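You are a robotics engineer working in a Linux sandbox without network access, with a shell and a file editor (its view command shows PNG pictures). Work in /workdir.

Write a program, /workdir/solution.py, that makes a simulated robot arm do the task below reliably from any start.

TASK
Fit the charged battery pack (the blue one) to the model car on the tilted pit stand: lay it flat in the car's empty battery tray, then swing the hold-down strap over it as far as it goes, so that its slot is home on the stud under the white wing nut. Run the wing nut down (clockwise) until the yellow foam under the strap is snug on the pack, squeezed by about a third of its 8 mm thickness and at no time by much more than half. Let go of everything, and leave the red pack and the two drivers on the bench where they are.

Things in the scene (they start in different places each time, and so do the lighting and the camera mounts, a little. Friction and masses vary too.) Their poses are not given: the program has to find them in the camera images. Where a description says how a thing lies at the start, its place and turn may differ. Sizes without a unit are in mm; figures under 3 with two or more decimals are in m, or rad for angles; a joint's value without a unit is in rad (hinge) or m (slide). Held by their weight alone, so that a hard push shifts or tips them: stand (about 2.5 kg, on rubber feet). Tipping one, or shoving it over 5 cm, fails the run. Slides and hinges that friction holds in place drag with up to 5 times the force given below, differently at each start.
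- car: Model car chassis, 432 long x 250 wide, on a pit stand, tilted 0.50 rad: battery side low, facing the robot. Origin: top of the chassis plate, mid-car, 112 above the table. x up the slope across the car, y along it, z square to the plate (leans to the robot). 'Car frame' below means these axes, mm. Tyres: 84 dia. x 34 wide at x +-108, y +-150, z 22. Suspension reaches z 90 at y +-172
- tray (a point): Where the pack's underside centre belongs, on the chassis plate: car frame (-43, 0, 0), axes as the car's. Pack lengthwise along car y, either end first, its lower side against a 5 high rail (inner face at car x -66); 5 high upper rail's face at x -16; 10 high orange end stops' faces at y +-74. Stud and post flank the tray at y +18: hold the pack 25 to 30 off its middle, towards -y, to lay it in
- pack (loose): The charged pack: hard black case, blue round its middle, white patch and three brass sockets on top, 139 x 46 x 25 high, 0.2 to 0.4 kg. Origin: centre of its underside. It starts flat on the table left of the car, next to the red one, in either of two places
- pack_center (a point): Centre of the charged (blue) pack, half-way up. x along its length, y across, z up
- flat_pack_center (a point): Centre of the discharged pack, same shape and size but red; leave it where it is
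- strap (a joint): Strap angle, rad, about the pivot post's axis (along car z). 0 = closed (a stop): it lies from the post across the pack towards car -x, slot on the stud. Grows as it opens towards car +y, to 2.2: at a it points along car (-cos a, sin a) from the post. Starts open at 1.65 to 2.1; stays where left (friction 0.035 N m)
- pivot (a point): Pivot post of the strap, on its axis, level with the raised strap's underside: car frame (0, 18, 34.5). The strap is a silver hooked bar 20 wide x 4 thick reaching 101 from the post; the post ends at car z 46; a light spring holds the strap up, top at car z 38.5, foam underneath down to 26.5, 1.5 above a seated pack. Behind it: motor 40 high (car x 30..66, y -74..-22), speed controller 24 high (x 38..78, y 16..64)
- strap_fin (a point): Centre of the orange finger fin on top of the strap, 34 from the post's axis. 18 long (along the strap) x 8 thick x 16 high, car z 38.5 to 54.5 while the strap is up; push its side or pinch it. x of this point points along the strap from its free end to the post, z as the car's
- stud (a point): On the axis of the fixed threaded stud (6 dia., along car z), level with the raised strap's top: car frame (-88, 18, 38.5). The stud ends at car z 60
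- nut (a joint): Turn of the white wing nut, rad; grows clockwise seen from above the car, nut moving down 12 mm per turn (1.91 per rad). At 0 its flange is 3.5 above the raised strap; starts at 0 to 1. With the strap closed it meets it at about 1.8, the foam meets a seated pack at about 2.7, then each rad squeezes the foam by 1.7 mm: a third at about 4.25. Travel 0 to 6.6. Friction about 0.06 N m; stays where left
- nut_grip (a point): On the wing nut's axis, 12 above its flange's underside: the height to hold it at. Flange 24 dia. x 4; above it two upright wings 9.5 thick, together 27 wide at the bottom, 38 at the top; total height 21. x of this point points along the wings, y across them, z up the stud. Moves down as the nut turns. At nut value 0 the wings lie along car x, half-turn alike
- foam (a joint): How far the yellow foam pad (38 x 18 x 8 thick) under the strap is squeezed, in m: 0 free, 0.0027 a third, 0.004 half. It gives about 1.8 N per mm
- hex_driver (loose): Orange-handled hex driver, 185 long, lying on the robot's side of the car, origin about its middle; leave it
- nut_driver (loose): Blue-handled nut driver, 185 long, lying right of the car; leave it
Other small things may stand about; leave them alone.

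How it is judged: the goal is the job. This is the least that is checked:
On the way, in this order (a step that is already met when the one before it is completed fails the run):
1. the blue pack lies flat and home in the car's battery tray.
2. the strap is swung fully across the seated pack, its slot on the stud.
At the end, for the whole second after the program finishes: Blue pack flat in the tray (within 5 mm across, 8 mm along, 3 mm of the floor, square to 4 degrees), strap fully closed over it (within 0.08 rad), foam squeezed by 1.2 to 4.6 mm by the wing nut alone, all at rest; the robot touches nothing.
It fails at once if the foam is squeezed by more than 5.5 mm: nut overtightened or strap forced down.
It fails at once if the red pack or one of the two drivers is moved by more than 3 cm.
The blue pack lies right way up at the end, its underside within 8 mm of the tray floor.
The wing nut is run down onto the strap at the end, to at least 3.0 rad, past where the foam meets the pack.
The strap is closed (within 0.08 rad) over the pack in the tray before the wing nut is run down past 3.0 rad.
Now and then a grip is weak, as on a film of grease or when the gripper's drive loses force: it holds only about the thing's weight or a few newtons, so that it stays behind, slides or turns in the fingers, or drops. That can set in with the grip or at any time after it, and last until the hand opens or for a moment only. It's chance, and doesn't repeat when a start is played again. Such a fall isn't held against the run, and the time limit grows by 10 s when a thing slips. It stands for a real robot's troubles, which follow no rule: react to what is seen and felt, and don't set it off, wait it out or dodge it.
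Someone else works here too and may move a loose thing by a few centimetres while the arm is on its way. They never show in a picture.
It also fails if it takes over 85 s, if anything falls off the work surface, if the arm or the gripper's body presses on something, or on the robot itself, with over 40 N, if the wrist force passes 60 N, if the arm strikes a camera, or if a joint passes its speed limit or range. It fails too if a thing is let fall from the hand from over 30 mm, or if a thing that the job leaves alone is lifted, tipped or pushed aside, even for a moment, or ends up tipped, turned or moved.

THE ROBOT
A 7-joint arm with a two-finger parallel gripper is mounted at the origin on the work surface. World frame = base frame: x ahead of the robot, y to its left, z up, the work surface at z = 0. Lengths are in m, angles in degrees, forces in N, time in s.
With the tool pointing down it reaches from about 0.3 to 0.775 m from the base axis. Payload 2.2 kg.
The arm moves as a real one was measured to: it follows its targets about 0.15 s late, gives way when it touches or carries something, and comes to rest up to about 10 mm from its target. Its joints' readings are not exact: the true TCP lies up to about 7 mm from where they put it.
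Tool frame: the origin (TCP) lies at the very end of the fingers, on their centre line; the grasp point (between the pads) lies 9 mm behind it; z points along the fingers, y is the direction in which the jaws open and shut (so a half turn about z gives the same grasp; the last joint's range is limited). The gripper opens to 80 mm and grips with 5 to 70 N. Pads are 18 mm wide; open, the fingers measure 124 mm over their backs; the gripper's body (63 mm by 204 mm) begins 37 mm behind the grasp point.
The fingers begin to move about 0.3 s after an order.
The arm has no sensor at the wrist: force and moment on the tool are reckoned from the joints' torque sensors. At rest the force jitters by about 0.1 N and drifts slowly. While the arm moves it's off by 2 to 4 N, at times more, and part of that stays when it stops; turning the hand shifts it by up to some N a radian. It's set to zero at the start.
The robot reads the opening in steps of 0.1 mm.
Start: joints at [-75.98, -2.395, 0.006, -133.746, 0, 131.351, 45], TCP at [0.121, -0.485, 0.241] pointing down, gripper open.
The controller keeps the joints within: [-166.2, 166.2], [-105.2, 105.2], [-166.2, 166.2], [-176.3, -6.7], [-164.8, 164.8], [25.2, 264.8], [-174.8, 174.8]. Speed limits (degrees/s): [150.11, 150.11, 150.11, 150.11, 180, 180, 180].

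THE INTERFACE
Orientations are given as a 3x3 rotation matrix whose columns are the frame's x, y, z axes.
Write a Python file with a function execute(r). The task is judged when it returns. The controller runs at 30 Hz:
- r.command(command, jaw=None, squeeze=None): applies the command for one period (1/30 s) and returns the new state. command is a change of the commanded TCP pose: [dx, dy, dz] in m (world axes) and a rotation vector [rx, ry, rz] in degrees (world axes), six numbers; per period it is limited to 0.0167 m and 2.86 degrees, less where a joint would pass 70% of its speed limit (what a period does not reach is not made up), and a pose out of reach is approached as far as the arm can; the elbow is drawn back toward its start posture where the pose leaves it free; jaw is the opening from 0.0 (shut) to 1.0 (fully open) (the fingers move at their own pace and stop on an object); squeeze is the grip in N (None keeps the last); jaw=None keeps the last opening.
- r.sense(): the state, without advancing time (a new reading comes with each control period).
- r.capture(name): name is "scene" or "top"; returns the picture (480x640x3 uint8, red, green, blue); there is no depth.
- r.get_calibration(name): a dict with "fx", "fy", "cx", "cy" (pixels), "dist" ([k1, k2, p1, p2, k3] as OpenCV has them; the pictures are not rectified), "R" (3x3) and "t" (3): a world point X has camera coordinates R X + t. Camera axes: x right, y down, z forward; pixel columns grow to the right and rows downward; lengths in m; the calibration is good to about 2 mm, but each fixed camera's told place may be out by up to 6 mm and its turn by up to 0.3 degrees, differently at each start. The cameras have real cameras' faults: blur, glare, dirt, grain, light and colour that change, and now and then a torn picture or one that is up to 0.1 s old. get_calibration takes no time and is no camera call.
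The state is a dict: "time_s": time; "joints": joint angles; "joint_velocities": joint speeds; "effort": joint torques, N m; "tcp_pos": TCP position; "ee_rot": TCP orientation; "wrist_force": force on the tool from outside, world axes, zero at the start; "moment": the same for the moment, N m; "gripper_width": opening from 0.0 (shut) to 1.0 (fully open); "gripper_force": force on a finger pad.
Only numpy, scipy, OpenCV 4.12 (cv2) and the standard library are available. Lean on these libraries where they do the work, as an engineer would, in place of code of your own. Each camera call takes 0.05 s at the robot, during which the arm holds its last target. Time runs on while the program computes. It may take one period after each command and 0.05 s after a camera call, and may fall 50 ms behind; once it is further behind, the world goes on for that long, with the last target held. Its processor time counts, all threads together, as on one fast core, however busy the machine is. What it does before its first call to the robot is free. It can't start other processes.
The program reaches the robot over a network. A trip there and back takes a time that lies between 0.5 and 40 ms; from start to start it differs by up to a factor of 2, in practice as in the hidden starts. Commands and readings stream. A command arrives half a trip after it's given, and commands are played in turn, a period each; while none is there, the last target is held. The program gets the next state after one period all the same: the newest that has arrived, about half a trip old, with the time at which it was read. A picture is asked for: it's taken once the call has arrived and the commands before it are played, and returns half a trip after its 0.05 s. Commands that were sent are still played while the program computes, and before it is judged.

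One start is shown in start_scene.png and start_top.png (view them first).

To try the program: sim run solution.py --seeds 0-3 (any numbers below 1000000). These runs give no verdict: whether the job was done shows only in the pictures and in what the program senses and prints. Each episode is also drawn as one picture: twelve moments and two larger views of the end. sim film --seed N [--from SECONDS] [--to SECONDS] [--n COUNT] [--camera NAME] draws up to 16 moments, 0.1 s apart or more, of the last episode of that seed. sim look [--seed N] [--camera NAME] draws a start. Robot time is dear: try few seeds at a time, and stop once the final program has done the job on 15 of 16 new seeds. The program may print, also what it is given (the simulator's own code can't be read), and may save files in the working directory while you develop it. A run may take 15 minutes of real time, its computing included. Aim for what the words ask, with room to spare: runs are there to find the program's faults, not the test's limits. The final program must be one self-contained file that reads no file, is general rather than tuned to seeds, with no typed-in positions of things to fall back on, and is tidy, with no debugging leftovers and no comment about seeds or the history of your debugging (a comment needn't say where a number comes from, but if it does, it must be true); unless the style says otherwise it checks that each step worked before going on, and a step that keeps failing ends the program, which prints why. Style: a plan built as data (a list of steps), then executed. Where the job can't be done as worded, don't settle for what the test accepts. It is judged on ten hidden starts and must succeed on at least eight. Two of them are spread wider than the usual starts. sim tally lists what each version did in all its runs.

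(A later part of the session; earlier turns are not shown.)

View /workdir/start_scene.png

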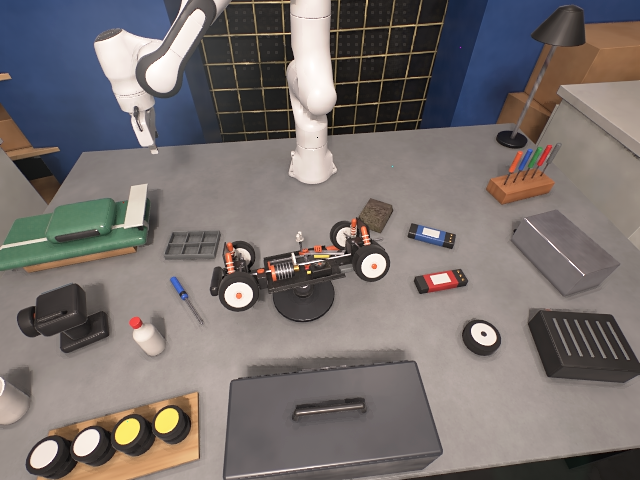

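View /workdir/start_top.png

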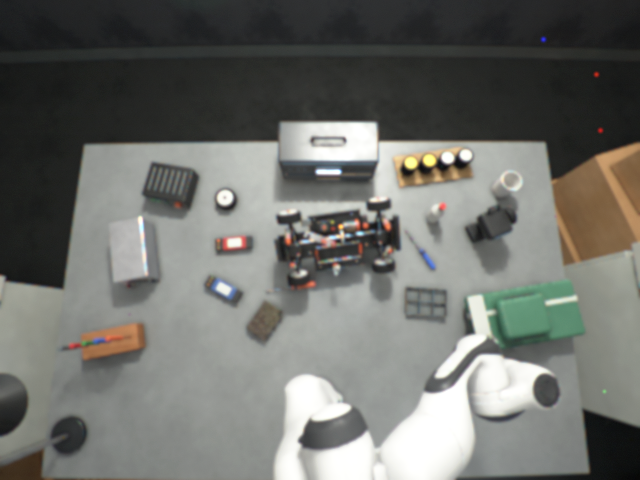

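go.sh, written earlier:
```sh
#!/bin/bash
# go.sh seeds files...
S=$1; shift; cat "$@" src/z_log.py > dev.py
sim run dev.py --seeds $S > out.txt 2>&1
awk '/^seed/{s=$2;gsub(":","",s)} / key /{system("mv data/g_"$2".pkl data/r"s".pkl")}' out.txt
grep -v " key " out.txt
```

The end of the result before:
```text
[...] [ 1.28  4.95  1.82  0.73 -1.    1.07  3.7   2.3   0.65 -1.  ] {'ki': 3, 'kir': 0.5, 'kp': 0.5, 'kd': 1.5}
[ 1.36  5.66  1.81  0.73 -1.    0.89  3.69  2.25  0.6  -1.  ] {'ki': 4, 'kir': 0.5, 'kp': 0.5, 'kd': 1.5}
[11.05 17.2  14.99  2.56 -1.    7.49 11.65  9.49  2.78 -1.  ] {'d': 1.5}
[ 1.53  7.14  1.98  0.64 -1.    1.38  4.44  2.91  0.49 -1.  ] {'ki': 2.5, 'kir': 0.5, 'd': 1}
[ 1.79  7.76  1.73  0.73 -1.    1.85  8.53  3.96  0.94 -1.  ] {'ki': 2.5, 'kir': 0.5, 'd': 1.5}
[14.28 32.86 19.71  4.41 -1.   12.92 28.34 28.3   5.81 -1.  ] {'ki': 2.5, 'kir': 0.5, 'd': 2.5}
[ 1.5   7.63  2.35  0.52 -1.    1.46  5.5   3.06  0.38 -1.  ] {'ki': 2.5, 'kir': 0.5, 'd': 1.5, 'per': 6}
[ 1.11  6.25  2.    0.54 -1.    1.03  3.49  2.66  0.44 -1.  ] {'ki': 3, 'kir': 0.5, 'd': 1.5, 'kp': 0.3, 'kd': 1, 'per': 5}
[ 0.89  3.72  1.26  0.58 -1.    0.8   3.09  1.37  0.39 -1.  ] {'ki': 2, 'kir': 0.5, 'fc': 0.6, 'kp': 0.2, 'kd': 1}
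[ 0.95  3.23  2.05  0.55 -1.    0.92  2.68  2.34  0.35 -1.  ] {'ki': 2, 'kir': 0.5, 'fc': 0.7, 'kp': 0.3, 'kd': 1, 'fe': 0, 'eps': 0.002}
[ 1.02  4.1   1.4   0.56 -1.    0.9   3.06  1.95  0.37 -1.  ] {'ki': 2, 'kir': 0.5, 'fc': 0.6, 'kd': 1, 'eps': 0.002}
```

```bash
cd /workdir; OMP_NUM_THREADS=1 python3 tune.py "[dict(ki=ki,kir=.5,fc=fc,kp=kp,kd=kd,eps=eps,fe=fe,m=m) for ki,m in((1,3),(2,2)) for fc in(.6,.8) for kp,kd in((0,0),(.2,1)) for eps,fe in((.004,1),(.004,.5),(.002,.5))]"
```

```text
[ 1.18  3.74  1.68  0.58 -1.    1.17  3.71  1.84  0.51 -1.  ] {'ki': 1, 'kir': 0.5, 'fc': 0.6, 'kp': 0, 'kd': 0, 'eps': 0.004, 'fe': 1, 'm': 3}
[ 1.38  4.    1.77  0.57 -1.    1.23  3.81  2.05  0.53 -1.  ] {'ki': 1, 'kir': 0.5, 'fc': 0.6, 'kp': 0, 'kd': 0, 'eps': 0.004, 'fe': 0.5, 'm': 3}
[ 1.33  3.93  1.72  0.55 -1.    1.13  3.74  1.83  0.45 -1.  ] {'ki': 1, 'kir': 0.5, 'fc': 0.6, 'kp': 0, 'kd': 0, 'eps': 0.002, 'fe': 0.5, 'm': 3}
[ 1.08  3.23  1.43  0.58 -1.    0.98  2.95  1.44  0.5  -1.  ] {'ki': 1, 'kir': 0.5, 'fc': 0.6, 'kp': 0.2, 'kd': 1, 'eps': 0.004, 'fe': 1, 'm': 3}
[ 1.23  3.41  1.57  0.57 -1.    1.04  3.01  1.64  0.51 -1.  ] {'ki': 1, 'kir': 0.5, 'fc': 0.6, 'kp': 0.2, 'kd': 1, 'eps': 0.004, 'fe': 0.5, 'm': 3}
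[ 1.13  3.29  1.55  0.55 -1.    0.98  2.95  1.47  0.44 -1.  ] {'ki': 1, 'kir': 0.5, 'fc': 0.6, 'kp': 0.2, 'kd': 1, 'eps': 0.002, 'fe': 0.5, 'm': 3}
[ 0.99  2.83  1.65  0.55 -1.    0.92  2.78  1.27  0.39 -1.  ] {'ki': 1, 'kir': 0.5, 'fc': 0.8, 'kp': 0, 'kd': 0, 'eps': 0.004, 'fe': 1, 'm': 3}
[ 0.97  2.91  1.78  0.54 -1.    1.01  2.93  1.39  0.42 -1.  ] {'ki': 1, 'kir': 0.5, 'fc': 0.8, 'kp': 0, 'kd': 0, 'eps': 0.004, 'fe': 0.5, 'm': 3}
[ 1.08  2.76  1.65  0.51 -1.    0.86  3.02  1.    0.36 -1.  ] {'ki': 1, 'kir': 0.5, 'fc': 0.8, 'kp': 0, 'kd': 0, 'eps': 0.002, 'fe': 0.5, 'm': 3}
[ 0.92  2.35  1.36  0.55 -1.    0.8   2.77  0.85  0.37 -1.  ] {'ki': 1, 'kir': 0.5, 'fc': 0.8, 'kp': 0.2, 'kd': 1, 'eps': 0.004, 'fe': 1, 'm': 3}
[ 0.91  2.48  1.57  0.53 -1.    0.81  2.58  1.08  0.41 -1.  ] {'ki': 1, 'kir': 0.5, 'fc': 0.8, 'kp': 0.2, 'kd': 1, 'eps': 0.004, 'fe': 0.5, 'm': 3}
[ 0.91  2.55  1.42  0.52 -1.    0.77  2.88  0.63  0.34 -1.  ] {'ki': 1, 'kir': 0.5, 'fc': 0.8, 'kp': 0.2, 'kd': 1, 'eps': 0.002, 'fe': 0.5, 'm': 3}
[ 1.1   4.23  1.21  0.57 -1.    1.    3.53  1.71  0.47 -1.  ] {'ki': 2, 'kir': 0.5, 'fc': 0.6, 'kp': 0, 'kd': 0, 'eps': 0.004, 'fe': 1, 'm': 2}
[ 1.    4.32  1.35  0.57 -1.    1.09  3.75  1.93  0.48 -1.  ] {'ki': 2, 'kir': 0.5, 'fc': 0.6, 'kp': 0, 'kd': 0, 'eps': 0.004, 'fe': 0.5, 'm': 2}
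[ 1.01  4.01  1.34  0.55 -1.    0.97  3.59  1.76  0.43 -1.  ] {'ki': 2, 'kir': 0.5, 'fc': 0.6, 'kp': 0, 'kd': 0, 'eps': 0.002, 'fe': 0.5, 'm': 2}
[ 0.97  3.79  1.21  0.57 -1.    0.87  3.02  1.39  0.45 -1.  ] {'ki': 2, 'kir': 0.5, 'fc': 0.6, 'kp': 0.2, 'kd': 1, 'eps': 0.004, 'fe': 1, 'm': 2}
[ 0.98  4.02  1.21  0.56 -1.    0.92  3.11  1.55  0.47 -1.  ] {'ki': 2, 'kir': 0.5, 'fc': 0.6, 'kp': 0.2, 'kd': 1, 'eps': 0.004, 'fe': 0.5, 'm': 2}
[ 0.95  3.62  1.28  0.55 -1.    0.86  2.97  1.35  0.41 -1.  ] {'ki': 2, 'kir': 0.5, 'fc': 0.6, 'kp': 0.2, 'kd': 1, 'eps': 0.002, 'fe': 0.5, 'm': 2}
[ 1.02  3.11  1.42  0.53 -1.    0.84  3.23  0.84  0.36 -1.  ] {'ki': 2, 'kir': 0.5, 'fc': 0.8, 'kp': 0, 'kd': 0, 'eps': 0.004, 'fe': 1, 'm': 2}
[ 0.87  3.01  1.71  0.54 -1.    0.98  3.54  1.23  0.39 -1.  ] {'ki': 2, 'kir': 0.5, 'fc': 0.8, 'kp': 0, 'kd': 0, 'eps': 0.004, 'fe': 0.5, 'm': 2}
[ 0.94  2.88  1.47  0.52 -1.    0.91  3.1   1.08  0.32 -1.  ] {'ki': 2, 'kir': 0.5, 'fc': 0.8, 'kp': 0, 'kd': 0, 'eps': 0.002, 'fe': 0.5, 'm': 2}
[ 0.95  2.85  1.05  0.53 -1.    0.79  2.92  0.85  0.36 -1.  ] {'ki': 2, 'kir': 0.5, 'fc': 0.8, 'kp': 0.2, 'kd': 1, 'eps': 0.004, 'fe': 1, 'm': 2}
[ 0.76  2.61  1.45  0.54 -1.    0.85  2.82  1.32  0.4  -1.  ] {'ki': 2, 'kir': 0.5, 'fc': 0.8, 'kp': 0.2, 'kd': 1, 'eps': 0.004, 'fe': 0.5, 'm': 2}
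[ 0.94  2.7   1.29  0.51 -1.    0.74  2.83  0.76  0.32 -1.  ] {'ki': 2, 'kir': 0.5, 'fc': 0.8, 'kp': 0.2, 'kd': 1, 'eps': 0.002, 'fe': 0.5, 'm': 2}
```

```bash
cd /workdir; python3 - <<'E'
s=open('src/b_arm.py').read()
a=s.index('    def tick(');b=s.index('    def wait(')
s=s[:a]+'''    def links(self):
        link, links = Pose(np.zeros(3), np.eye(3)), []
        for (a, d, quarter), angle in zip(LINKS, np.radians(self.state["joints"])):
            link = link.child(a * X, turn(quarter * np.pi / 2 * X)).child(d * Z, turn(angle * Z))
            links.append(link)
        return links

    def against_friction(self, motion):
        """The lead of the command that offsets the joints' friction for the wanted `motion`."""
        unit = np.repeat([1000.0, 1.0], 3)
        origins, axes = np.array([(link.pos, link.rot[:, 2]) for link in self.links()]).transpose(1, 0, 2)
        jacobian = np.c_[np.cross(axes, self.pose.pos - origins) / 1000, axes].T
        joints = jacobian.T @ np.linalg.solve(jacobian @ jacobian.T + 0.01 * np.eye(6), motion / unit)
        stiffness = jacobian.T @ TOOL_STIFFNESS @ jacobian + JOINT_STIFFNESS
        return unit * (jacobian @ np.linalg.solve(stiffness, JOINT_FRICTION * np.tanh(joints / 0.003)))

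    def tick(self, goal=None, firm=1.0):
        """One control period. `firm` scales the feedback: 0 leaves the arm compliant."""
        self.goal = goal or self.goal
        self.in_transit.append(self.goal)
        late, was, now = self.in_transit[0], self.expected, self.pose
        self.expected = Pose(was.pos + 0.45 * (late.pos - was.pos), turn(0.3 * turn_between(was.rot, late.rot)) @ was.rot)
        error = firm * np.clip(gap(now, self.expected), -ERROR_CLIP, ERROR_CLIP)
        ahead = gap(self.expected, self.goal)
        self.trim += GAIN_I * PERIOD * error / (1 + (np.linalg.norm(ahead / ERROR_CLIP) / 2) ** 2)
        lead = (self.trim + GAIN_P * error + firm * GAIN_D * (error - self.error)
                + self.against_friction(ahead + np.repeat([0.7, 0.3], 3) * error))
        self.error = error
        step, twist = np.split(gap(self.sent, Pose(self.goal.pos + lead[:3], turn(lead[3:]) @ self.goal.rot)), 2)
        step *= 16.5 / max(16.5, np.linalg.norm(step))
        twist *= 0.0495 / max(0.0495, np.linalg.norm(twist))
        self.sent = Pose(self.sent.pos + step, turn(twist) @ self.sent.rot)
        self.state = self.robot.command(np.r_[step / 1000, np.degrees(twist)], jaw=self.jaw, squeeze=self.squeeze)

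'''+s[b:]
a=s.index('GAIN_P, GAIN_I');b=s.index('LINKS =')
s=s[:a]+'''GAIN_P, GAIN_I, GAIN_D, ERROR_CLIP = np.repeat(     # each for position and for orientation
    [[0.2, 0.0], [1.6, 0.6], [1.0, 0.0], [6.0, 0.05]], 3, axis=1)
JOINT_FRICTION = np.array([0.8, 1.3, 0.8, 0.75, 0.55, 0.6, 0.25])                  # N m
JOINT_STIFFNESS = np.diag([40.0, 30, 50, 25, 35, 25, 10])                          # N m / rad
TOOL_STIFFNESS = np.diag([700.0, 700, 700, 12, 12, 12])                            # N / m, N m / rad
JOINT_STEP = 0.6 * PERIOD * np.radians([150, 150, 150, 150, 180, 180, 180])
'''+s[b:]
s=s.replace("        self.trim, self.error =","        self.in_transit = deque([self.goal] * 3, maxlen=3)\n        self.trim, self.error =")
s=s.replace("        self.error[:3] = 0\n","        self.in_transit.extend([self.goal] * 3)\n        self.error[:3] = 0\n")
a=s.index("        link, joints = Pose");b=s.index("        ball = grid")
s=s[:a]+"        links = self.links()\n        joints, link = [link.pos for link in links], links[-1]\n"+s[b:]
# jacobian shared with a joint-speed limiter
s=s.replace('''    def against_friction(self, motion):
        """The lead of the command that offsets the joints' friction for the wanted `motion`."""
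        unit = np.repeat([1000.0, 1.0], 3)
        origins, axes = np.array([(link.pos, link.rot[:, 2]) for link in self.links()]).transpose(1, 0, 2)
        jacobian = np.c_[np.cross(axes, self.pose.pos - origins) / 1000, axes].T
''','''    def jacobian(self):
        origins, axes = np.array([(link.pos, link.rot[:, 2]) for link in self.links()]).transpose(1, 0, 2)
        return np.c_[np.cross(axes, self.pose.pos - origins) / 1000, axes].T

    @staticmethod
    def against_friction(jacobian, motion):
        """The lead of the command that offsets the joints' friction for the wanted `motion`."""
''')
s=s.replace("        joints = jacobian.T @ np.linalg.solve(jacobian @ jacobian.T + 0.01 * np.eye(6), motion / unit)\n","        torque = JOINT_FRICTION * np.tanh(joint_motion(jacobian, motion, 0.1) / 0.003)\n")
s=s.replace("return unit * (jacobian @ np.linalg.solve(stiffness, JOINT_FRICTION * np.tanh(joints / 0.003)))","return FROM_SI * (jacobian @ np.linalg.solve(stiffness, torque))")
s=s.replace("\n\nclass Arm:",'''FROM_SI = np.repeat([1000.0, 1.0], 3)


def joint_motion(jacobian, motion, damping):
    return jacobian.T @ np.linalg.solve(jacobian @ jacobian.T + damping ** 2 * np.eye(6), motion / FROM_SI)


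def gap(start, goal):
    """The shift and the rotation vector from one pose to another."""
    return np.r_[goal.pos - start.pos, turn_between(start.rot, goal.rot)]


class Arm:''')
s=s.replace("ahead = gap(self.expected, self.goal)","ahead, jacobian = gap(self.expected, self.goal), self.jacobian()").replace("self.against_friction(ahead","self.against_friction(jacobian, ahead")
a=s.index("        step, twist = np.split");b=s.index("        self.sent = Pose(self.sent.pos + step")
s=s[:a]+'''        change = gap(self.sent, Pose(self.goal.pos + lead[:3], turn(lead[3:]) @ self.goal.rot))
        # The controller drops what exceeds its limits, so keep within them and send the rest later.
        self.excess = max(1, np.linalg.norm(change[:3]) / 16.5, np.linalg.norm(change[3:]) / 0.0495,
                          *np.abs(joint_motion(jacobian, change, 0.015)) / JOINT_STEP)
        step, twist = np.split(change / self.excess, 2)
'''+s[b:]
s=s.replace("        self.jaw, self.squeeze = 1.0, 20.0","        self.excess = 1.0\n        self.jaw, self.squeeze = 1.0, 20.0")
s=s.replace('''        for share in np.cumsum(speed) / speed.sum():
            self.tick(path(share), firm)
''','''        shares, done = np.r_[0, np.cumsum(speed) / speed.sum()], 0.0
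        while done < count:
            done += np.clip(2 / self.excess, 0.25, 1)
            self.tick(path(np.interp(done, np.arange(count + 1), shares)), firm)
''')
open('src/b_arm.py','w').write(s)
E
./go.sh 3 src/a_vision.py src/b_arm.py e1.py; python3 pl.py 3 5.8 19
```

View /workdir/pics/p.png

```text
seed 3: ran (26.12 s, 1.07 s of it while the program computed)
  peaks (forces smoothed over 0.04 s; joint_speed as a share of its limit): {'wrist_N': 13.73, 'joint_speed': 0.69}
  printed:
    [ 6.03114592e+02 -7.17775695e+01  1.98354583e-03]
    8.8 [-0. -0. -1.] True [-41.3 -50.4   2.3]
    11.8 [-0. -1. -0.] True [-40.  -64.9   6.6]
    13.1 [-1. -0. -0.] True [-49.3 -51.5   4.3]
    15.8 [1. 0. 0.] True [-28.2 -52.1   4.9]
    18.2 [-0. -0. -1.] True [-42.2 -52.7   2.4]
    20.3 [-0. -1. -0.] True [-40.8 -64.4   7. ]
    22.5 [-1. -0. -0.] True [-49.7 -52.7   4.5]
seed 3 drawn, picture: /workdir/pics/film_16_3.png
1 run
```

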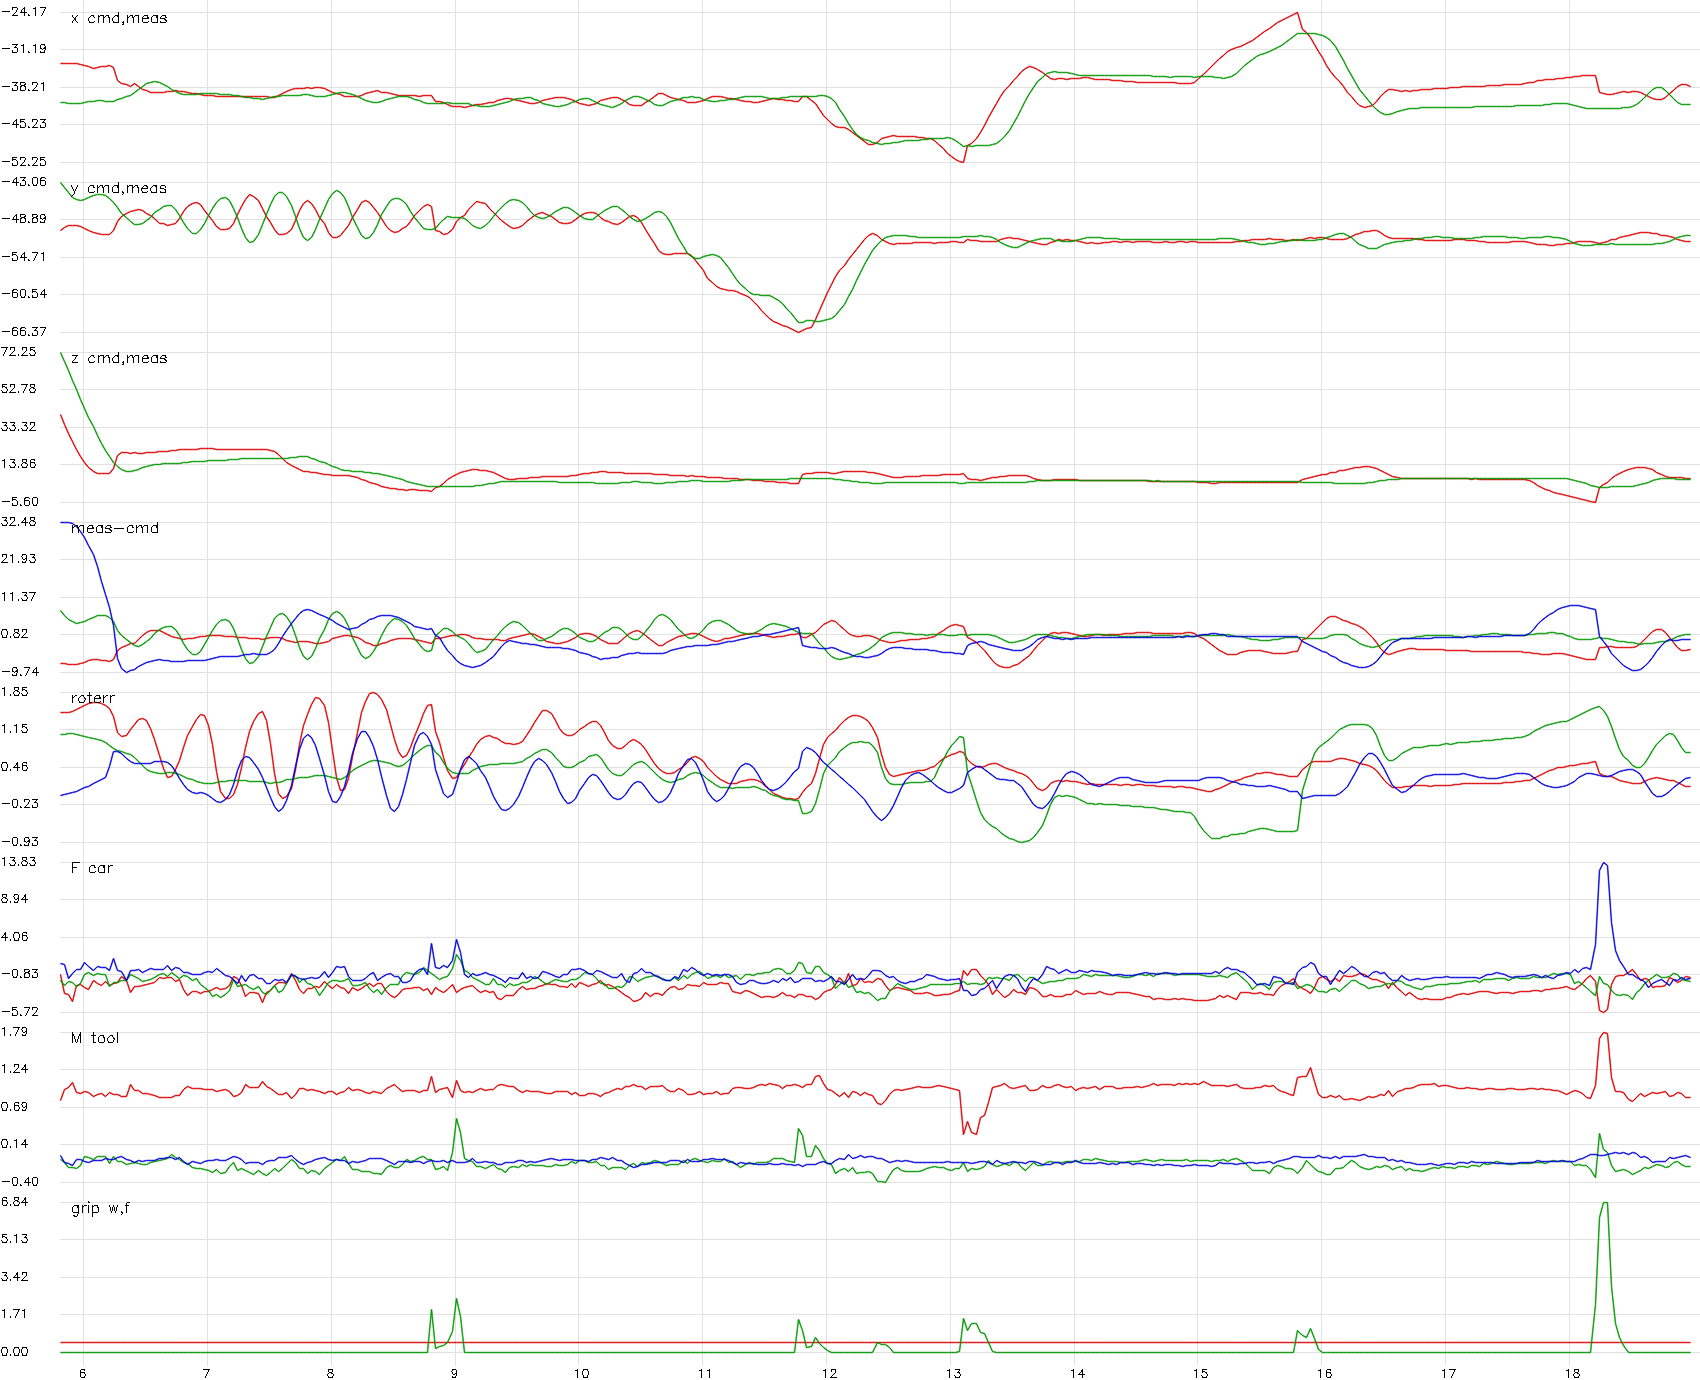

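```bash
cd /workdir; python3 - <<'E'
s=open('src/b_arm.py').read()
a=s.index("        ahead, jacobian =");b=s.index("        change = gap(")
s=s[:a]+'''        pace, jacobian = gap(self.in_transit[-2], self.goal), self.jacobian()
        trust = 1 / (1 + (TRUST * np.linalg.norm(pace / ERROR_CLIP)) ** 2)      # at speed the error is mostly lag
        self.trim += GAIN_I * PERIOD * trust * error
        self.error += SM * (trust * error - self.error)
        lead = self.trim + GAIN_P * self.error + self.against_friction(jacobian, AH * pace + GAIN_F * self.error)
'''+s[b:]
s=s.replace("GAIN_D","GAIN_F").replace("[1.0, 0.0], [6.0","[0.7, 0.3], [6.0")
open('src/b_arm.py','w').write(s)
E
cat > tune.py <<'E'
from model import *
from multiprocessing import Pool
exec(open('src/b_arm.py').read());JF=JOINT_FRICTION.copy()
def run(kw):
  out=[];p={**dict(SM=.1,TRUST=2,AH=5,kp=.2,ki=1.5,fe=.7,fc=1),**kw};globals().update(p);GAIN_P[:3]=p['kp'];GAIN_I[:3]=p['ki'];GAIN_F[:3]=p['fe'];JOINT_FRICTION[:]=JF*p['fc']
  for c,delay,fr in(((603,-72,0),4,1.1),((545,-90,.07),5,.9),((603,-72,0),5,.6)):
    A=Arm(Fake(delay=delay,fr=fr))
    car=car_pose(*c);R=pointing_down(np.pi/2); P=lambda *p:car.child(p,R)
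    A.move(P(-41,-45,160));S=[];CT=[];OV=[]
    for p,v in(((-41,-45,18),120),((-41,-45,0),15),((-41,-45,3),20),((-58,-45,3),15),((-45,-50,3),40),((-45,-65,3),15),((-45,-35,80),100),((-45,-35,8),40)):
        k=len(A.robot.log);d=P(*p).pos-A.goal.pos;d/=np.linalg.norm(d);A.move(P(*p),v);A.wait(.6);e=np.array([l['tcp_pos'] for l in A.robot.log[k:]])*1e3-A.goal.pos
        if v<50:CT.append(np.cross(e,d))
        OV.append((e@d).max());S.append(np.linalg.norm(e[-1]))
    n=np.linalg.norm(np.vstack(CT),axis=1);out+=[n.mean(),n.max(),np.mean(S),max(OV),-1]
  return np.round(out,1),kw
if __name__=='__main__':
  for o in Pool(4).map(run,eval(sys.argv[1])):print(*o)
E
OMP_NUM_THREADS=1 python3 tune.py "[{},dict(SM=1),dict(SM=.2),dict(SM=.05,fe=1.4),dict(fe=.3),dict(fe=.3,SM=.3),dict(fe=1.2),dict(kp=0),dict(kp=.6),dict(ki=.8),dict(ki=.8,kp=.6),dict(ki=2.5),dict(AH=3),dict(AH=10),dict(TRUST=.7),dict(TRUST=5),dict(fc=.8),dict(fc=.8,AH=10),dict(SM=1,fe=.25,kp=0),dict(SM=1,fe=0,kp=.3)]"
```

```text
[ 1.   2.9  2.1  8.6 -1.   0.6  2.   1.8  9.  -1.   0.7  1.6  1.1 10.1 -1. ] {}
[ 1.1  2.4  1.9  7.6 -1.   0.7  1.7  1.3  8.6 -1.   0.7  2.6  1.1  9.7 -1. ] {'SM': 1}
[ 0.9  2.3  1.8  8.5 -1.   0.6  1.7  1.4  9.1 -1.   0.7  1.9  1.2 10.3 -1. ] {'SM': 0.2}
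[ 0.8  3.   2.   8.6 -1.   0.6  2.8  2.3  8.8 -1.   0.8  1.8  1.5  9.8 -1. ] {'SM': 0.05, 'fe': 1.4}
[ 0.9  2.3  2.2  8.4 -1.   0.7  2.5  2.3  9.  -1.   0.6  1.6  1.   9.6 -1. ] {'fe': 0.3}
[ 0.7  2.3  2.   8.2 -1.   0.7  1.8  1.5  9.  -1.   0.6  1.8  0.9 10.  -1. ] {'fe': 0.3, 'SM': 0.3}
[ 1.   2.4  1.9  8.7 -1.   0.5  1.7  1.7  9.  -1.   0.7  2.1  0.9 10.2 -1. ] {'fe': 1.2}
[ 1.   2.6  2.2  8.2 -1.   0.7  2.3  2.2  8.6 -1.   0.7  1.9  1.2  9.4 -1. ] {'kp': 0}
[ 1.   2.8  1.6  9.3 -1.   0.7  1.9  1.1 10.  -1.   0.8  2.1  1.6 11.3 -1. ] {'kp': 0.6}
[ 1.1  2.6  2.1  6.3 -1.   0.8  1.9  2.   6.8 -1.   0.6  1.7  1.1  8.  -1. ] {'ki': 0.8}
[ 1.   2.3  1.8  7.4 -1.   0.7  1.7  1.3  8.  -1.   0.8  1.7  1.3  9.4 -1. ] {'ki': 0.8, 'kp': 0.6}
[ 0.9  3.3  1.5 10.7 -1.   0.7  2.2  1.4 11.2 -1.   1.   3.   1.5 12.5 -1. ] {'ki': 2.5}
[ 0.9  2.6  1.9  8.7 -1.   0.7  2.2  1.8  9.2 -1.   0.7  2.1  1.  10.2 -1. ] {'AH': 3}
[ 1.   3.4  2.1  8.5 -1.   0.6  1.7  1.9  8.9 -1.   0.8  2.7  1.4  9.9 -1. ] {'AH': 10}
[ 1.   2.5  2.4 12.8 -1.   0.7  2.6  2.4 14.4 -1.   0.6  2.5  1.3 15.6 -1. ] {'TRUST': 0.7}
[ 1.   2.6  1.6  4.9 -1.   0.6  1.9  1.6  5.6 -1.   0.6  1.7  1.2  6.2 -1. ] {'TRUST': 5}
[ 1.1  2.7  2.2  8.4 -1.   0.8  2.4  2.4  8.8 -1.   0.7  2.   1.1  9.7 -1. ] {'fc': 0.8}
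[ 1.   3.3  2.4  8.4 -1.   0.8  2.5  2.5  8.7 -1.   0.6  1.7  1.2  9.6 -1. ] {'fc': 0.8, 'AH': 10}
[ 1.   2.6  2.1  7.3 -1.   0.9  2.2  2.3  8.1 -1.   0.6  1.6  1.1  8.7 -1. ] {'SM': 1, 'fe': 0.25, 'kp': 0}
[ 0.8  2.6  2.3  8.1 -1.   1.   2.4  2.7  9.7 -1.   0.7  1.7  1.6  9.6 -1. ] {'SM': 1, 'fe': 0, 'kp': 0.3}
```

```bash
cd /workdir; sed -i 's/was.pos + 0.45 \*/was.pos + LAG */' src/b_arm.py; OMP_NUM_THREADS=1 python3 tune.py "[dict(SM=sm,fe=fe,kp=kp,ki=ki,LAG=l,TRUST=t) for l in(.3,.22) for t in(3,8) for sm,fe,kp,ki in((.2,.7,.3,1.2),(.15,.7,.5,1.5),(.3,.5,.2,1.5))]"
```

```text
[ 1.   2.4  1.4  5.3 -1.   0.6  1.7  1.   6.3 -1.   0.7  1.8  1.6  7.4 -1. ] {'SM': 0.2, 'fe': 0.7, 'kp': 0.3, 'ki': 1.2, 'LAG': 0.3, 'TRUST': 3}
[ 0.8  2.4  1.2  6.1 -1.   0.6  1.8  0.8  7.2 -1.   0.8  1.9  2.   8.3 -1. ] {'SM': 0.15, 'fe': 0.7, 'kp': 0.5, 'ki': 1.5, 'LAG': 0.3, 'TRUST': 3}
[ 1.   2.6  1.4  5.4 -1.   0.7  1.6  1.1  6.5 -1.   0.7  2.   1.2  7.5 -1. ] {'SM': 0.3, 'fe': 0.5, 'kp': 0.2, 'ki': 1.5, 'LAG': 0.3, 'TRUST': 3}
[ 1.   2.4  1.   3.  -1.   0.6  1.8  1.   4.1 -1.   0.6  1.8  1.4  5.  -1. ] {'SM': 0.2, 'fe': 0.7, 'kp': 0.3, 'ki': 1.2, 'LAG': 0.3, 'TRUST': 8}
[ 1.   2.4  1.1  3.4 -1.   0.6  1.4  1.   4.6 -1.   0.7  2.   1.6  5.4 -1. ] {'SM': 0.15, 'fe': 0.7, 'kp': 0.5, 'ki': 1.5, 'LAG': 0.3, 'TRUST': 8}
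[ 1.1  2.6  1.2  3.1 -1.   0.7  1.8  1.1  4.2 -1.   0.6  1.9  1.2  4.9 -1. ] {'SM': 0.3, 'fe': 0.5, 'kp': 0.2, 'ki': 1.5, 'LAG': 0.3, 'TRUST': 8}
[ 1.1  2.5  1.1  2.9 -1.   0.6  1.8  0.9  4.8 -1.   0.8  1.9  1.7  5.7 -1. ] {'SM': 0.2, 'fe': 0.7, 'kp': 0.3, 'ki': 1.2, 'LAG': 0.22, 'TRUST': 3}
[ 1.   3.   1.   3.3 -1.   0.6  1.7  1.1  5.4 -1.   0.9  2.1  2.1  6.3 -1. ] {'SM': 0.15, 'fe': 0.7, 'kp': 0.5, 'ki': 1.5, 'LAG': 0.22, 'TRUST': 3}
[ 1.1  2.7  1.2  3.  -1.   0.6  1.6  0.9  4.8 -1.   0.7  2.1  1.5  5.6 -1. ] {'SM': 0.3, 'fe': 0.5, 'kp': 0.2, 'ki': 1.5, 'LAG': 0.22, 'TRUST': 3}
[ 1.1  2.4  1.2  1.6 -1.   0.6  2.1  0.8  2.9 -1.   0.7  2.1  1.6  3.8 -1. ] {'SM': 0.2, 'fe': 0.7, 'kp': 0.3, 'ki': 1.2, 'LAG': 0.22, 'TRUST': 8}
[ 1.1  2.4  1.3  1.8 -1.   0.6  1.9  0.8  3.1 -1.   0.8  2.   1.8  3.9 -1. ] {'SM': 0.15, 'fe': 0.7, 'kp': 0.5, 'ki': 1.5, 'LAG': 0.22, 'TRUST': 8}
[ 1.1  2.3  1.3  1.6 -1.   0.7  2.2  1.   2.9 -1.   0.7  1.7  1.4  3.6 -1. ] {'SM': 0.3, 'fe': 0.5, 'kp': 0.2, 'ki': 1.5, 'LAG': 0.22, 'TRUST': 8}
```

```bash
cd /workdir; python3 - <<'E'
s=open('src/b_arm.py').read()
s=s.replace("LAG *","0.25 *").replace("turn(0.3 *","turn(0.25 *").replace("TRUST *","6 *").replace("SM *","0.25 *").replace("[[0.2, 0.0], [1.6, 0.6], [0.7, 0.3]","[[0.25, 0.0], [1.4, 0.7], [0.55, 0.3]").replace("within=0.7, patience=1.2","within=1.0, patience=1.2").replace("calm == 4","calm == 3")
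s=s.replace('''    def set_jaws(''','''    def resists(self, direction, limit):
        """A test of whether the force against `direction` has grown by `limit` from now."""
        before = np.mean(self.forces, axis=0)
        return lambda: (before - (self.forces[-1] + self.forces[-2]) / 2) @ direction > limit

    def set_jaws(''')
s=s.replace("jaw=self.jaw, squeeze=self.squeeze)\n","jaw=self.jaw, squeeze=self.squeeze)\n        self.forces.append(self.force)\n").replace("        self.excess = 1.0\n","        self.excess = 1.0\n        self.forces = deque([self.force] * 6, maxlen=6)\n")
open('src/b_arm.py','w').write(s)
E
cat >> src/a_vision.py <<'E'

def strap_frame(angle):
    """The strap in the car's frame: origin under the post, x along the strap to its free end."""
    return Pose(POST, turn((np.pi - angle) * Z))


def strap_evidence(view, car, angles):
    """For each angle, how well the orange fin and the yellow foam show where it would put them."""
    fin = grid(FIN_RADIUS + np.array([-6, 0, 6]), [-2, 2], [46, 51])
    foam = grid(np.linspace(30, 58, 5), [-9], [30])
    orange, yellow = view.feature([1, -1, 0], 0.8), view.feature([0, 1, -1], 0.8)

    def shows(colour, part):
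        points = car.to_world([strap_frame(angle).to_world(part) for angle in angles])
        return view.sample(colour * (1 - view.hidden), points).mean(1)

    full = np.percentile(view.sample(orange, car.to_world(ORANGE_PARTS)), 70) + 0.02
    return (shows(orange, fin) + (shows(yellow, foam) if view.name == "scene" else 0)) / full

E
cat > src/c_job.py <<'E'

# ---------------------------------------------------------------- the job

TIP_HALF_THICKNESS, TIP_HALF_WIDTH = 14.3, 9.0      # of the shut fingertips
GRIP_OFFSET, GRIP_HEIGHT = 30.0, 9.0                # the TCP from the pack's middle and above its underside
PACK_OPENING = 68.0
TRAVEL_HEIGHT = 265.0                               # clears the car
ALONG_TRAY = pointing_down(np.pi / 2)


class Job:
    """What is known of the scene, and the steps that act on it."""

    def __init__(self, robot):
        self.arm = Arm(robot)
        self.seen_car = {}          # the car's pose as each camera has it
        self.car = None             # the car's pose in the arm's readings
        self.pack = None            # the pack's last place on the bench, in the arm's readings
        self.grasp = None           # the tool's pose when it took the pack
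        self.held = None            # the pack's pose in the tool's frame
        self.strap = None
        self.nut = 0.5              # the middle of its starting range, until the jaws have felt it

    def say(self, *a):
        print('%.1f' % self.arm.state["time_s"], *[np.round(x, 2).tolist() if not isinstance(x, str) else x for x in a])

    # ---- shared moves

    def tcp_on_car(self):
        return self.car.to_local(self.arm.pose.pos)

    def rise_from_car(self, height, speed=160.0):
        lift = height - self.car.to_local(self.arm.goal.pos)[2]
        self.arm.move(self.arm.goal.shifted(lift * self.car.rot[:, 2]), speed)

    def travel(self, goal, stop=None):
        """Cross the bench at a height that clears the car, to above `goal`."""
        arm = self.arm
        if arm.goal.pos[2] < TRAVEL_HEIGHT - 40:
            if arm.move(Pose(np.r_[arm.goal.pos[:2], TRAVEL_HEIGHT - 20], arm.goal.rot), stop=stop):
                return True
        return arm.move(Pose(np.r_[goal.pos[:2], TRAVEL_HEIGHT], goal.rot), stop=stop)

    # ---- finding the car

    def find_car(self):
        views = [self.arm.look(name) for name in CAMERAS]
        by_wheels = car_from_wheels(views[0])
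        by_colour = car_from_orange_parts(views[1], by_wheels)
        self.seen_car = {"scene": car_pose(*by_wheels), "top": car_pose(*by_colour)}
        self.car = car_pose(*(by_wheels + by_colour) / 2)
        angles = np.arange(1.4, 2.25, 0.01)
        self.strap = angles[sum(strap_evidence(view, self.seen_car[view.name], angles) for view in views).argmax()]
        self.say('car', by_wheels, by_colour - by_wheels, 'strap', self.strap)

    def touch(self, start, direction, reach):
        """Creep from `start` along `direction` until a pad touches; where that is, all in the car's frame."""
        arm = self.arm
        arm.move(self.car.child(start, ALONG_TRAY), 60)
        arm.settle(1.3, 0.8)
        if arm.pad_force > 0.3:
            arm.wait(0.4)
        touched = arm.pad_force <= 0.3 and arm.creep(self.car.rot @ direction, reach, lambda: arm.pad_force > 0.3)
        arm.rebase()
        self.say('touch', self.tcp_on_car())
        if not touched:
            self.rise_from_car(80)
            raise StepFailed("the tray was not felt where it was seen")
        return self.tcp_on_car()

    def feel_tray(self):
        """Touch the tray's floor, an end stop and the lower rail with the shut fingers."""
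        arm = self.arm
        arm.set_jaws(0, 30)
        arm.move(self.car.child([-41, -47, 160], ALONG_TRAY))
        arm.move(self.car.child([-41, -47, 24], ALONG_TRAY), 140)
        floor = self.touch([-41, -47, 16], -Z, 35)[2]
        end = self.touch([-41, -48, floor + 4], -Y, 35)[1]
        rail = self.touch([-41, end + 6, floor + 2.5], -X, 28)[0]
        offset = [rail - LOWER_RAIL_X - TIP_HALF_THICKNESS, end + END_STOP_Y - TIP_HALF_WIDTH, floor]
        self.car = self.car.child(offset)
        self.say('offset', offset, arm.state['joints'])
        arm.move(self.car.child([-46, -55, 12], ALONG_TRAY), 100)
        arm.move(self.car.child([-41, -47, 165], ALONG_TRAY), 200)

    # ---- the pack

    def spot_pack(self, centre, reach):
        """Look for the blue pack on the bench; True, and self.pack set, if it is seen."""
        views = [self.arm.look(name) for name in CAMERAS]
        for view in views:
            view.hide([self.seen_car[view.name].to_world(solid) for solid in CAR_SOLIDS])
        fits = pack_on_bench(views, centre, reach)
        if not fits:
            self.say('no pack')
            return False
        places = np.array([fit.values + np.r_[(self.car.pos - self.seen_car[name].pos)[:2], 0] for name, fit in fits.items()])
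        weights = np.array([fit.visible ** 4 * (2 if name == "scene" else 1) for name, fit in fits.items()])
        weights *= (np.abs(places - places[weights.argmax()]) < [15, 15, 0.12]).all(1)
        self.pack = bench_pose(*np.average(places, 0, weights)).shifted((self.car.pos[2] - CAR_HEIGHT) * Z)
        self.say('pack', str(list(fits)), places, [f[1:] for f in fits.values()])
        return True

    def find_pack(self):
        if not self.spot_pack((520, 130), (290, 450)):
            raise StepFailed("the blue pack is not to be seen lying right way up on the bench")

    def choose_grasp(self):
        """The end to hold the pack by and the way round to hold it: clear of the car, easy on the wrist."""
        car = self.car.to_world(np.vstack(CAR_SOLIDS))
        options = []
        for end, facing in product((1, -1), (1, -1)):
            grasp = self.pack.child([-end * GRIP_OFFSET, 0, GRIP_HEIGHT], pointing_down(0 if end == facing else np.pi))
            beside = np.maximum(np.abs(grasp.to_local(car)[:, :2]) - [32, 102], 0)
            clearance = np.linalg.norm(beside, axis=1).min()
            spin, wrist = self.arm.spin_to(grasp)
            cost = abs(spin) + 4 * (facing < 0) + 100 * (abs(wrist) > 2.75) + 0.4 * max(30 - clearance, 0)
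            options.append((cost, clearance, grasp, facing))
        return min(options, key=lambda option: option[0])[1:]

    def pick_pack(self):
        arm = self.arm
        arm.set_jaws(PACK_OPENING)
        _, grasp, facing = self.choose_grasp()
        self.travel(grasp)
        for _ in range(4):          # someone may move the pack: look again from close by until it has stayed put
            arm.move(grasp.shifted(70 * Z), 220)
            arm.settle(2.5, 0.6)
            if not self.spot_pack(self.pack.pos[:2], (90, 90)):
                raise StepFailed("the pack is not where it was")
            aimed = grasp
            clearance, grasp, facing = self.choose_grasp()
            swing = np.linalg.norm(turn_between(aimed.rot, grasp.rot))
            if np.linalg.norm(grasp.pos - aimed.pos) < 12 and swing < 0.1:
                break
            if swing > 0.6:
                self.travel(grasp)
        self.say('grasp', clearance, facing)
        bumped = arm.resists(-Z, 9)
        if arm.move(grasp.shifted(28 * Z), 120, bumped) or arm.move(grasp, 60, lambda: bumped() or arm.pad_force > 1):
            arm.rebase()
            raise StepFailed("the hand met something on its way down to the pack")
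        arm.settle(1.2, 0.8)
        arm.work_jaws(0, 70)
        arm.rebase()
        self.grasp = arm.pose
        self.held = Pose(np.array([facing * GRIP_OFFSET, 0, GRIP_HEIGHT]), pointing_down(0))
        self.say('gripped', arm.opening, arm.pad_force, grasp.to_local(arm.pose.pos), arm.force)
        if self.pack_gone():
            arm.work_jaws(PACK_OPENING)
            raise StepFailed("the jaws did not close on the pack")

    def pack_gone(self):
        return abs(self.arm.opening - 2 * PACK_HALF_WIDTH) > 4

    def carry_pack(self):
        """Bring the pack over the tray and see how it lies in the fingers."""
        arm = self.arm
        facing = np.sign(self.held.pos[0])
        over = self.car.child([-40, -GRIP_OFFSET, 165], pointing_down(facing * np.pi / 2))
        lifted = Pose(np.r_[arm.goal.pos[:2], TRAVEL_HEIGHT], arm.goal.rot)
        if any(arm.move(goal, 220, self.pack_gone) for goal in (lifted, over, over.child(75 * Z))):
            raise StepFailed("the pack slipped out of the fingers")
        arm.settle(1.5, 0.8)
        view = arm.look("scene")
        seen_car = self.seen_car["scene"]
        tool = seen_car.child(self.tcp_on_car(), self.car.rot.T @ arm.pose.rot)

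        def in_hand(along, down, pitch, yaw):
            return Pose(np.array([along, 0, down]), turn(pitch * Y) @ pointing_down(yaw))

        fits = [fit_pack(view, lambda *values, yaw=yaw: tool.child(*in_hand(*values, yaw)),
                         [*self.held.pos[::2], 0], [1, 1, 0.02]) for yaw in (0, np.pi)]
        fit = max(fits, key=lambda fit: fit.match)
        self.say('in hand', *[np.r_[f.values, f[1:]] for f in fits], arm.pad_force, arm.force, arm.state['joints'])
        self.held = in_hand(*fit.values, 0)

    def lay_pack(self):
        arm, car = self.arm, self.car
        rot = pointing_down(np.sign(self.held.pos[0]) * np.pi / 2)
        down, downhill = -car.rot[:, 2], -car.rot[:, 0]

        def holding_at(*place):
            return car.child(place - rot @ self.held.pos, rot)

        def place():
            return car.to_local(arm.pose.to_world(self.held.pos))

        if arm.move(holding_at(-40, 0, 15), 60, arm.resists(down, 7)):
            raise StepFailed("the pack met something above the tray")
        arm.settle()
        arm.creep(down, 25, arm.resists(down, 4), 14)
        arm.rebase()
        self.say('landed', place(), self.tcp_on_car())
        arm.move(arm.goal.shifted(-down), 20)
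        arm.creep(downhill, 6, arm.resists(downhill, 4), 10)
        arm.rebase()
        self.say('slid', place())
        arm.creep(down, 10, arm.resists(down, 3), 10)
        arm.rebase()
        self.say('down', place(), self.tcp_on_car())
        arm.work_jaws(56)
        arm.rebase()
        self.rise_from_car(110)
        arm.settle(2, 0.4)
        [arm.look(n) for n in CAMERAS]

    # ---- the strap

    def at_fin(self, angle, height, flip):
        return self.car.child(*strap_frame(angle).child([FIN_RADIUS + 1, 0, height], pointing_down(flip)))

    def close_strap(self):
        """Take the fin loosely between the jaws and lead it round to its stop."""
        arm, start, play = self.arm, self.strap, 3.0
        flip = min((0, np.pi), key=lambda flip: abs(arm.spin_to(self.at_fin(start, 70, flip))[1] - start / 2))
        arm.set_jaws(26, 20)
        arm.move(self.at_fin(start, 72, flip), 150)
        arm.move(self.at_fin(start, 43, flip), 60)
        arm.set_jaws(FIN_THICKNESS + 2 * play)
        arm.settle()
        self.say('at fin', arm.opening, arm.pad_force, arm.state['joints'])
        arm.follow(lambda share: self.at_fin(start * (1 - share), 43 + 3 * share, flip), 0.5 + start / 0.7, ramp=0.25)
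        across = -self.car.rot[:, 1]
        self.say('swung', self.tcp_on_car(), arm.pad_force)
        arm.creep(across, 12, arm.resists(across, 4), 10)
        self.say('pushed', self.tcp_on_car(), arm.pad_force, arm.opening, arm.state['joints'])
        arm.rebase()
        arm.work_jaws(26)
        self.rise_from_car(100)
        [arm.look(n) for n in CAMERAS]

    # ---- the wing nut

    def at_nut(self, angle, flip, above=0.0):
        return self.car.child(STUD + (NUT_FLANGE_Z + 7.5 - NUT_LEAD * angle + above) * Z, pointing_down(flip - angle))

    def jaw_angle(self, near):
        """The nut angle that the jaws stand at: of those a half turn apart, the one nearest `near`."""
        along = self.car.rot.T @ self.arm.pose.rot[:, 0]
        return near + wrap(2 * (-np.arctan2(along[1], along[0]) - near)) / 2

    def run_nut_down(self):
        arm = self.arm
        flip = min((0, np.pi), key=lambda flip: abs(arm.spin_to(self.at_nut(self.nut, flip))[1] + 1.1))
        arm.set_jaws(42)
        arm.move(self.at_nut(self.nut, flip, 28), 150)
        arm.move(self.at_nut(self.nut, flip), 60)
        arm.settle()
        arm.work_jaws(0, 50)
        arm.rebase()
        self.say('nut', arm.opening, arm.pad_force, self.tcp_on_car(), self.jaw_angle(self.nut), arm.state['joints'])
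        start, off = self.nut, arm.pose.pos - self.at_nut(self.nut, flip).pos
        arm.follow(lambda share: self.at_nut(start + share * (NUT_SNUG - start), flip).shifted(off), 0.5 + (NUT_SNUG - start) / 0.95, firm=0, ramp=0.15)
        arm.wait(0.4, firm=0)
        self.say('turned', arm.opening, arm.pad_force, self.tcp_on_car(), self.jaw_angle(NUT_SNUG), arm.state['joints'])
        arm.work_jaws(42)
        arm.rebase()
        self.rise_from_car(130)
        arm.settle(2, 0.4)
        [arm.look(n) for n in CAMERAS]


def execute(r):
    job = Job(r)
    for step in (Job.find_car, Job.find_pack, Job.feel_tray, Job.pick_pack, Job.carry_pack, Job.lay_pack, Job.close_strap, Job.run_nut_down):
        step(job)
E
./go.sh 3 src/[abc]_*.py; python3 pl.py 3 18 70
```

View /workdir/pics/p.png

```text
seed 3: stopped at 1.66 s: the program stopped with an error, or used up its computing time (1.66 s, 0.89 s of it while the program computed)
  peaks (forces smoothed over 0.04 s; joint_speed as a share of its limit): {'wrist_N': 0.06, 'joint_speed': 0.0}
  printed:
    Traceback (most recent call last):
      File "/workdir/dev.py", line 792, in execute
        try: _execute(s)
             ~~~~~~~~^^^
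      File "/workdir/dev.py", line 778, in execute
        step(job)
        ~~~~^^^^^
      File "/workdir/dev.py", line 586, in feel_tray
        arm.move(self.car.child([-41, -47, 160], ALONG_TRAY))
        ~~~~~~~~^^^^^^^^^^^^^^^^^^^^^^^^^^^^^^^^^^^^^^^^^^^^^
      File "/workdir/dev.py", line 451, in move
        return self.follow(path, duration, stop, ramp=0.33)
               ~~~~~~~~~~~^^^^^^^^^^^^^^^^^^^^^^^^^^^^^^^^^
      File "/workdir/dev.py", line 422, in follow
        self.tick(path(np.interp(done, np.arange(count + 1), shares)), firm)
        ~~~~~~~~~^^^^^^^^^^^^^^^^^^^^^^^^^^^^^^^^^^^^^^^^^^^^^^^^^^^^^^^^^^^
      File "/workdir/dev.py", line 400, in tick
        lead = self.trim + GAIN_P * self.error + self.against_friction(jacobian, AH * pace + GAIN_F * self.error)
                                                                                 ^^
    NameError: name 'AH' is not defined
    0.0 car [603.11, -71.78, 0.0] [2.5, -4.0, 0.0] strap 1.85
    0.0 pack ['scene', 'top'] [[549.13, 358.05, 2.94], [546.19, 358.1, 2.94]] [[0.84, 1.0, 0.28], [0.82, 1.0, 0.08]]
1 run
Traceback (most recent call last):
  File "/workdir/pl.py", line 20, in <module>
    C=np.array([l[0] for l in L]);c=car.to_local((d['s0']['tcp_pos']+C[:,:3].cumsum(0))*1e3);p=car.to_local(g('tcp_pos')*1e3)
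                                                                     ~^^^^^^
IndexError: too many indices for array: array is 1-dimensional, but 2 were indexed
```

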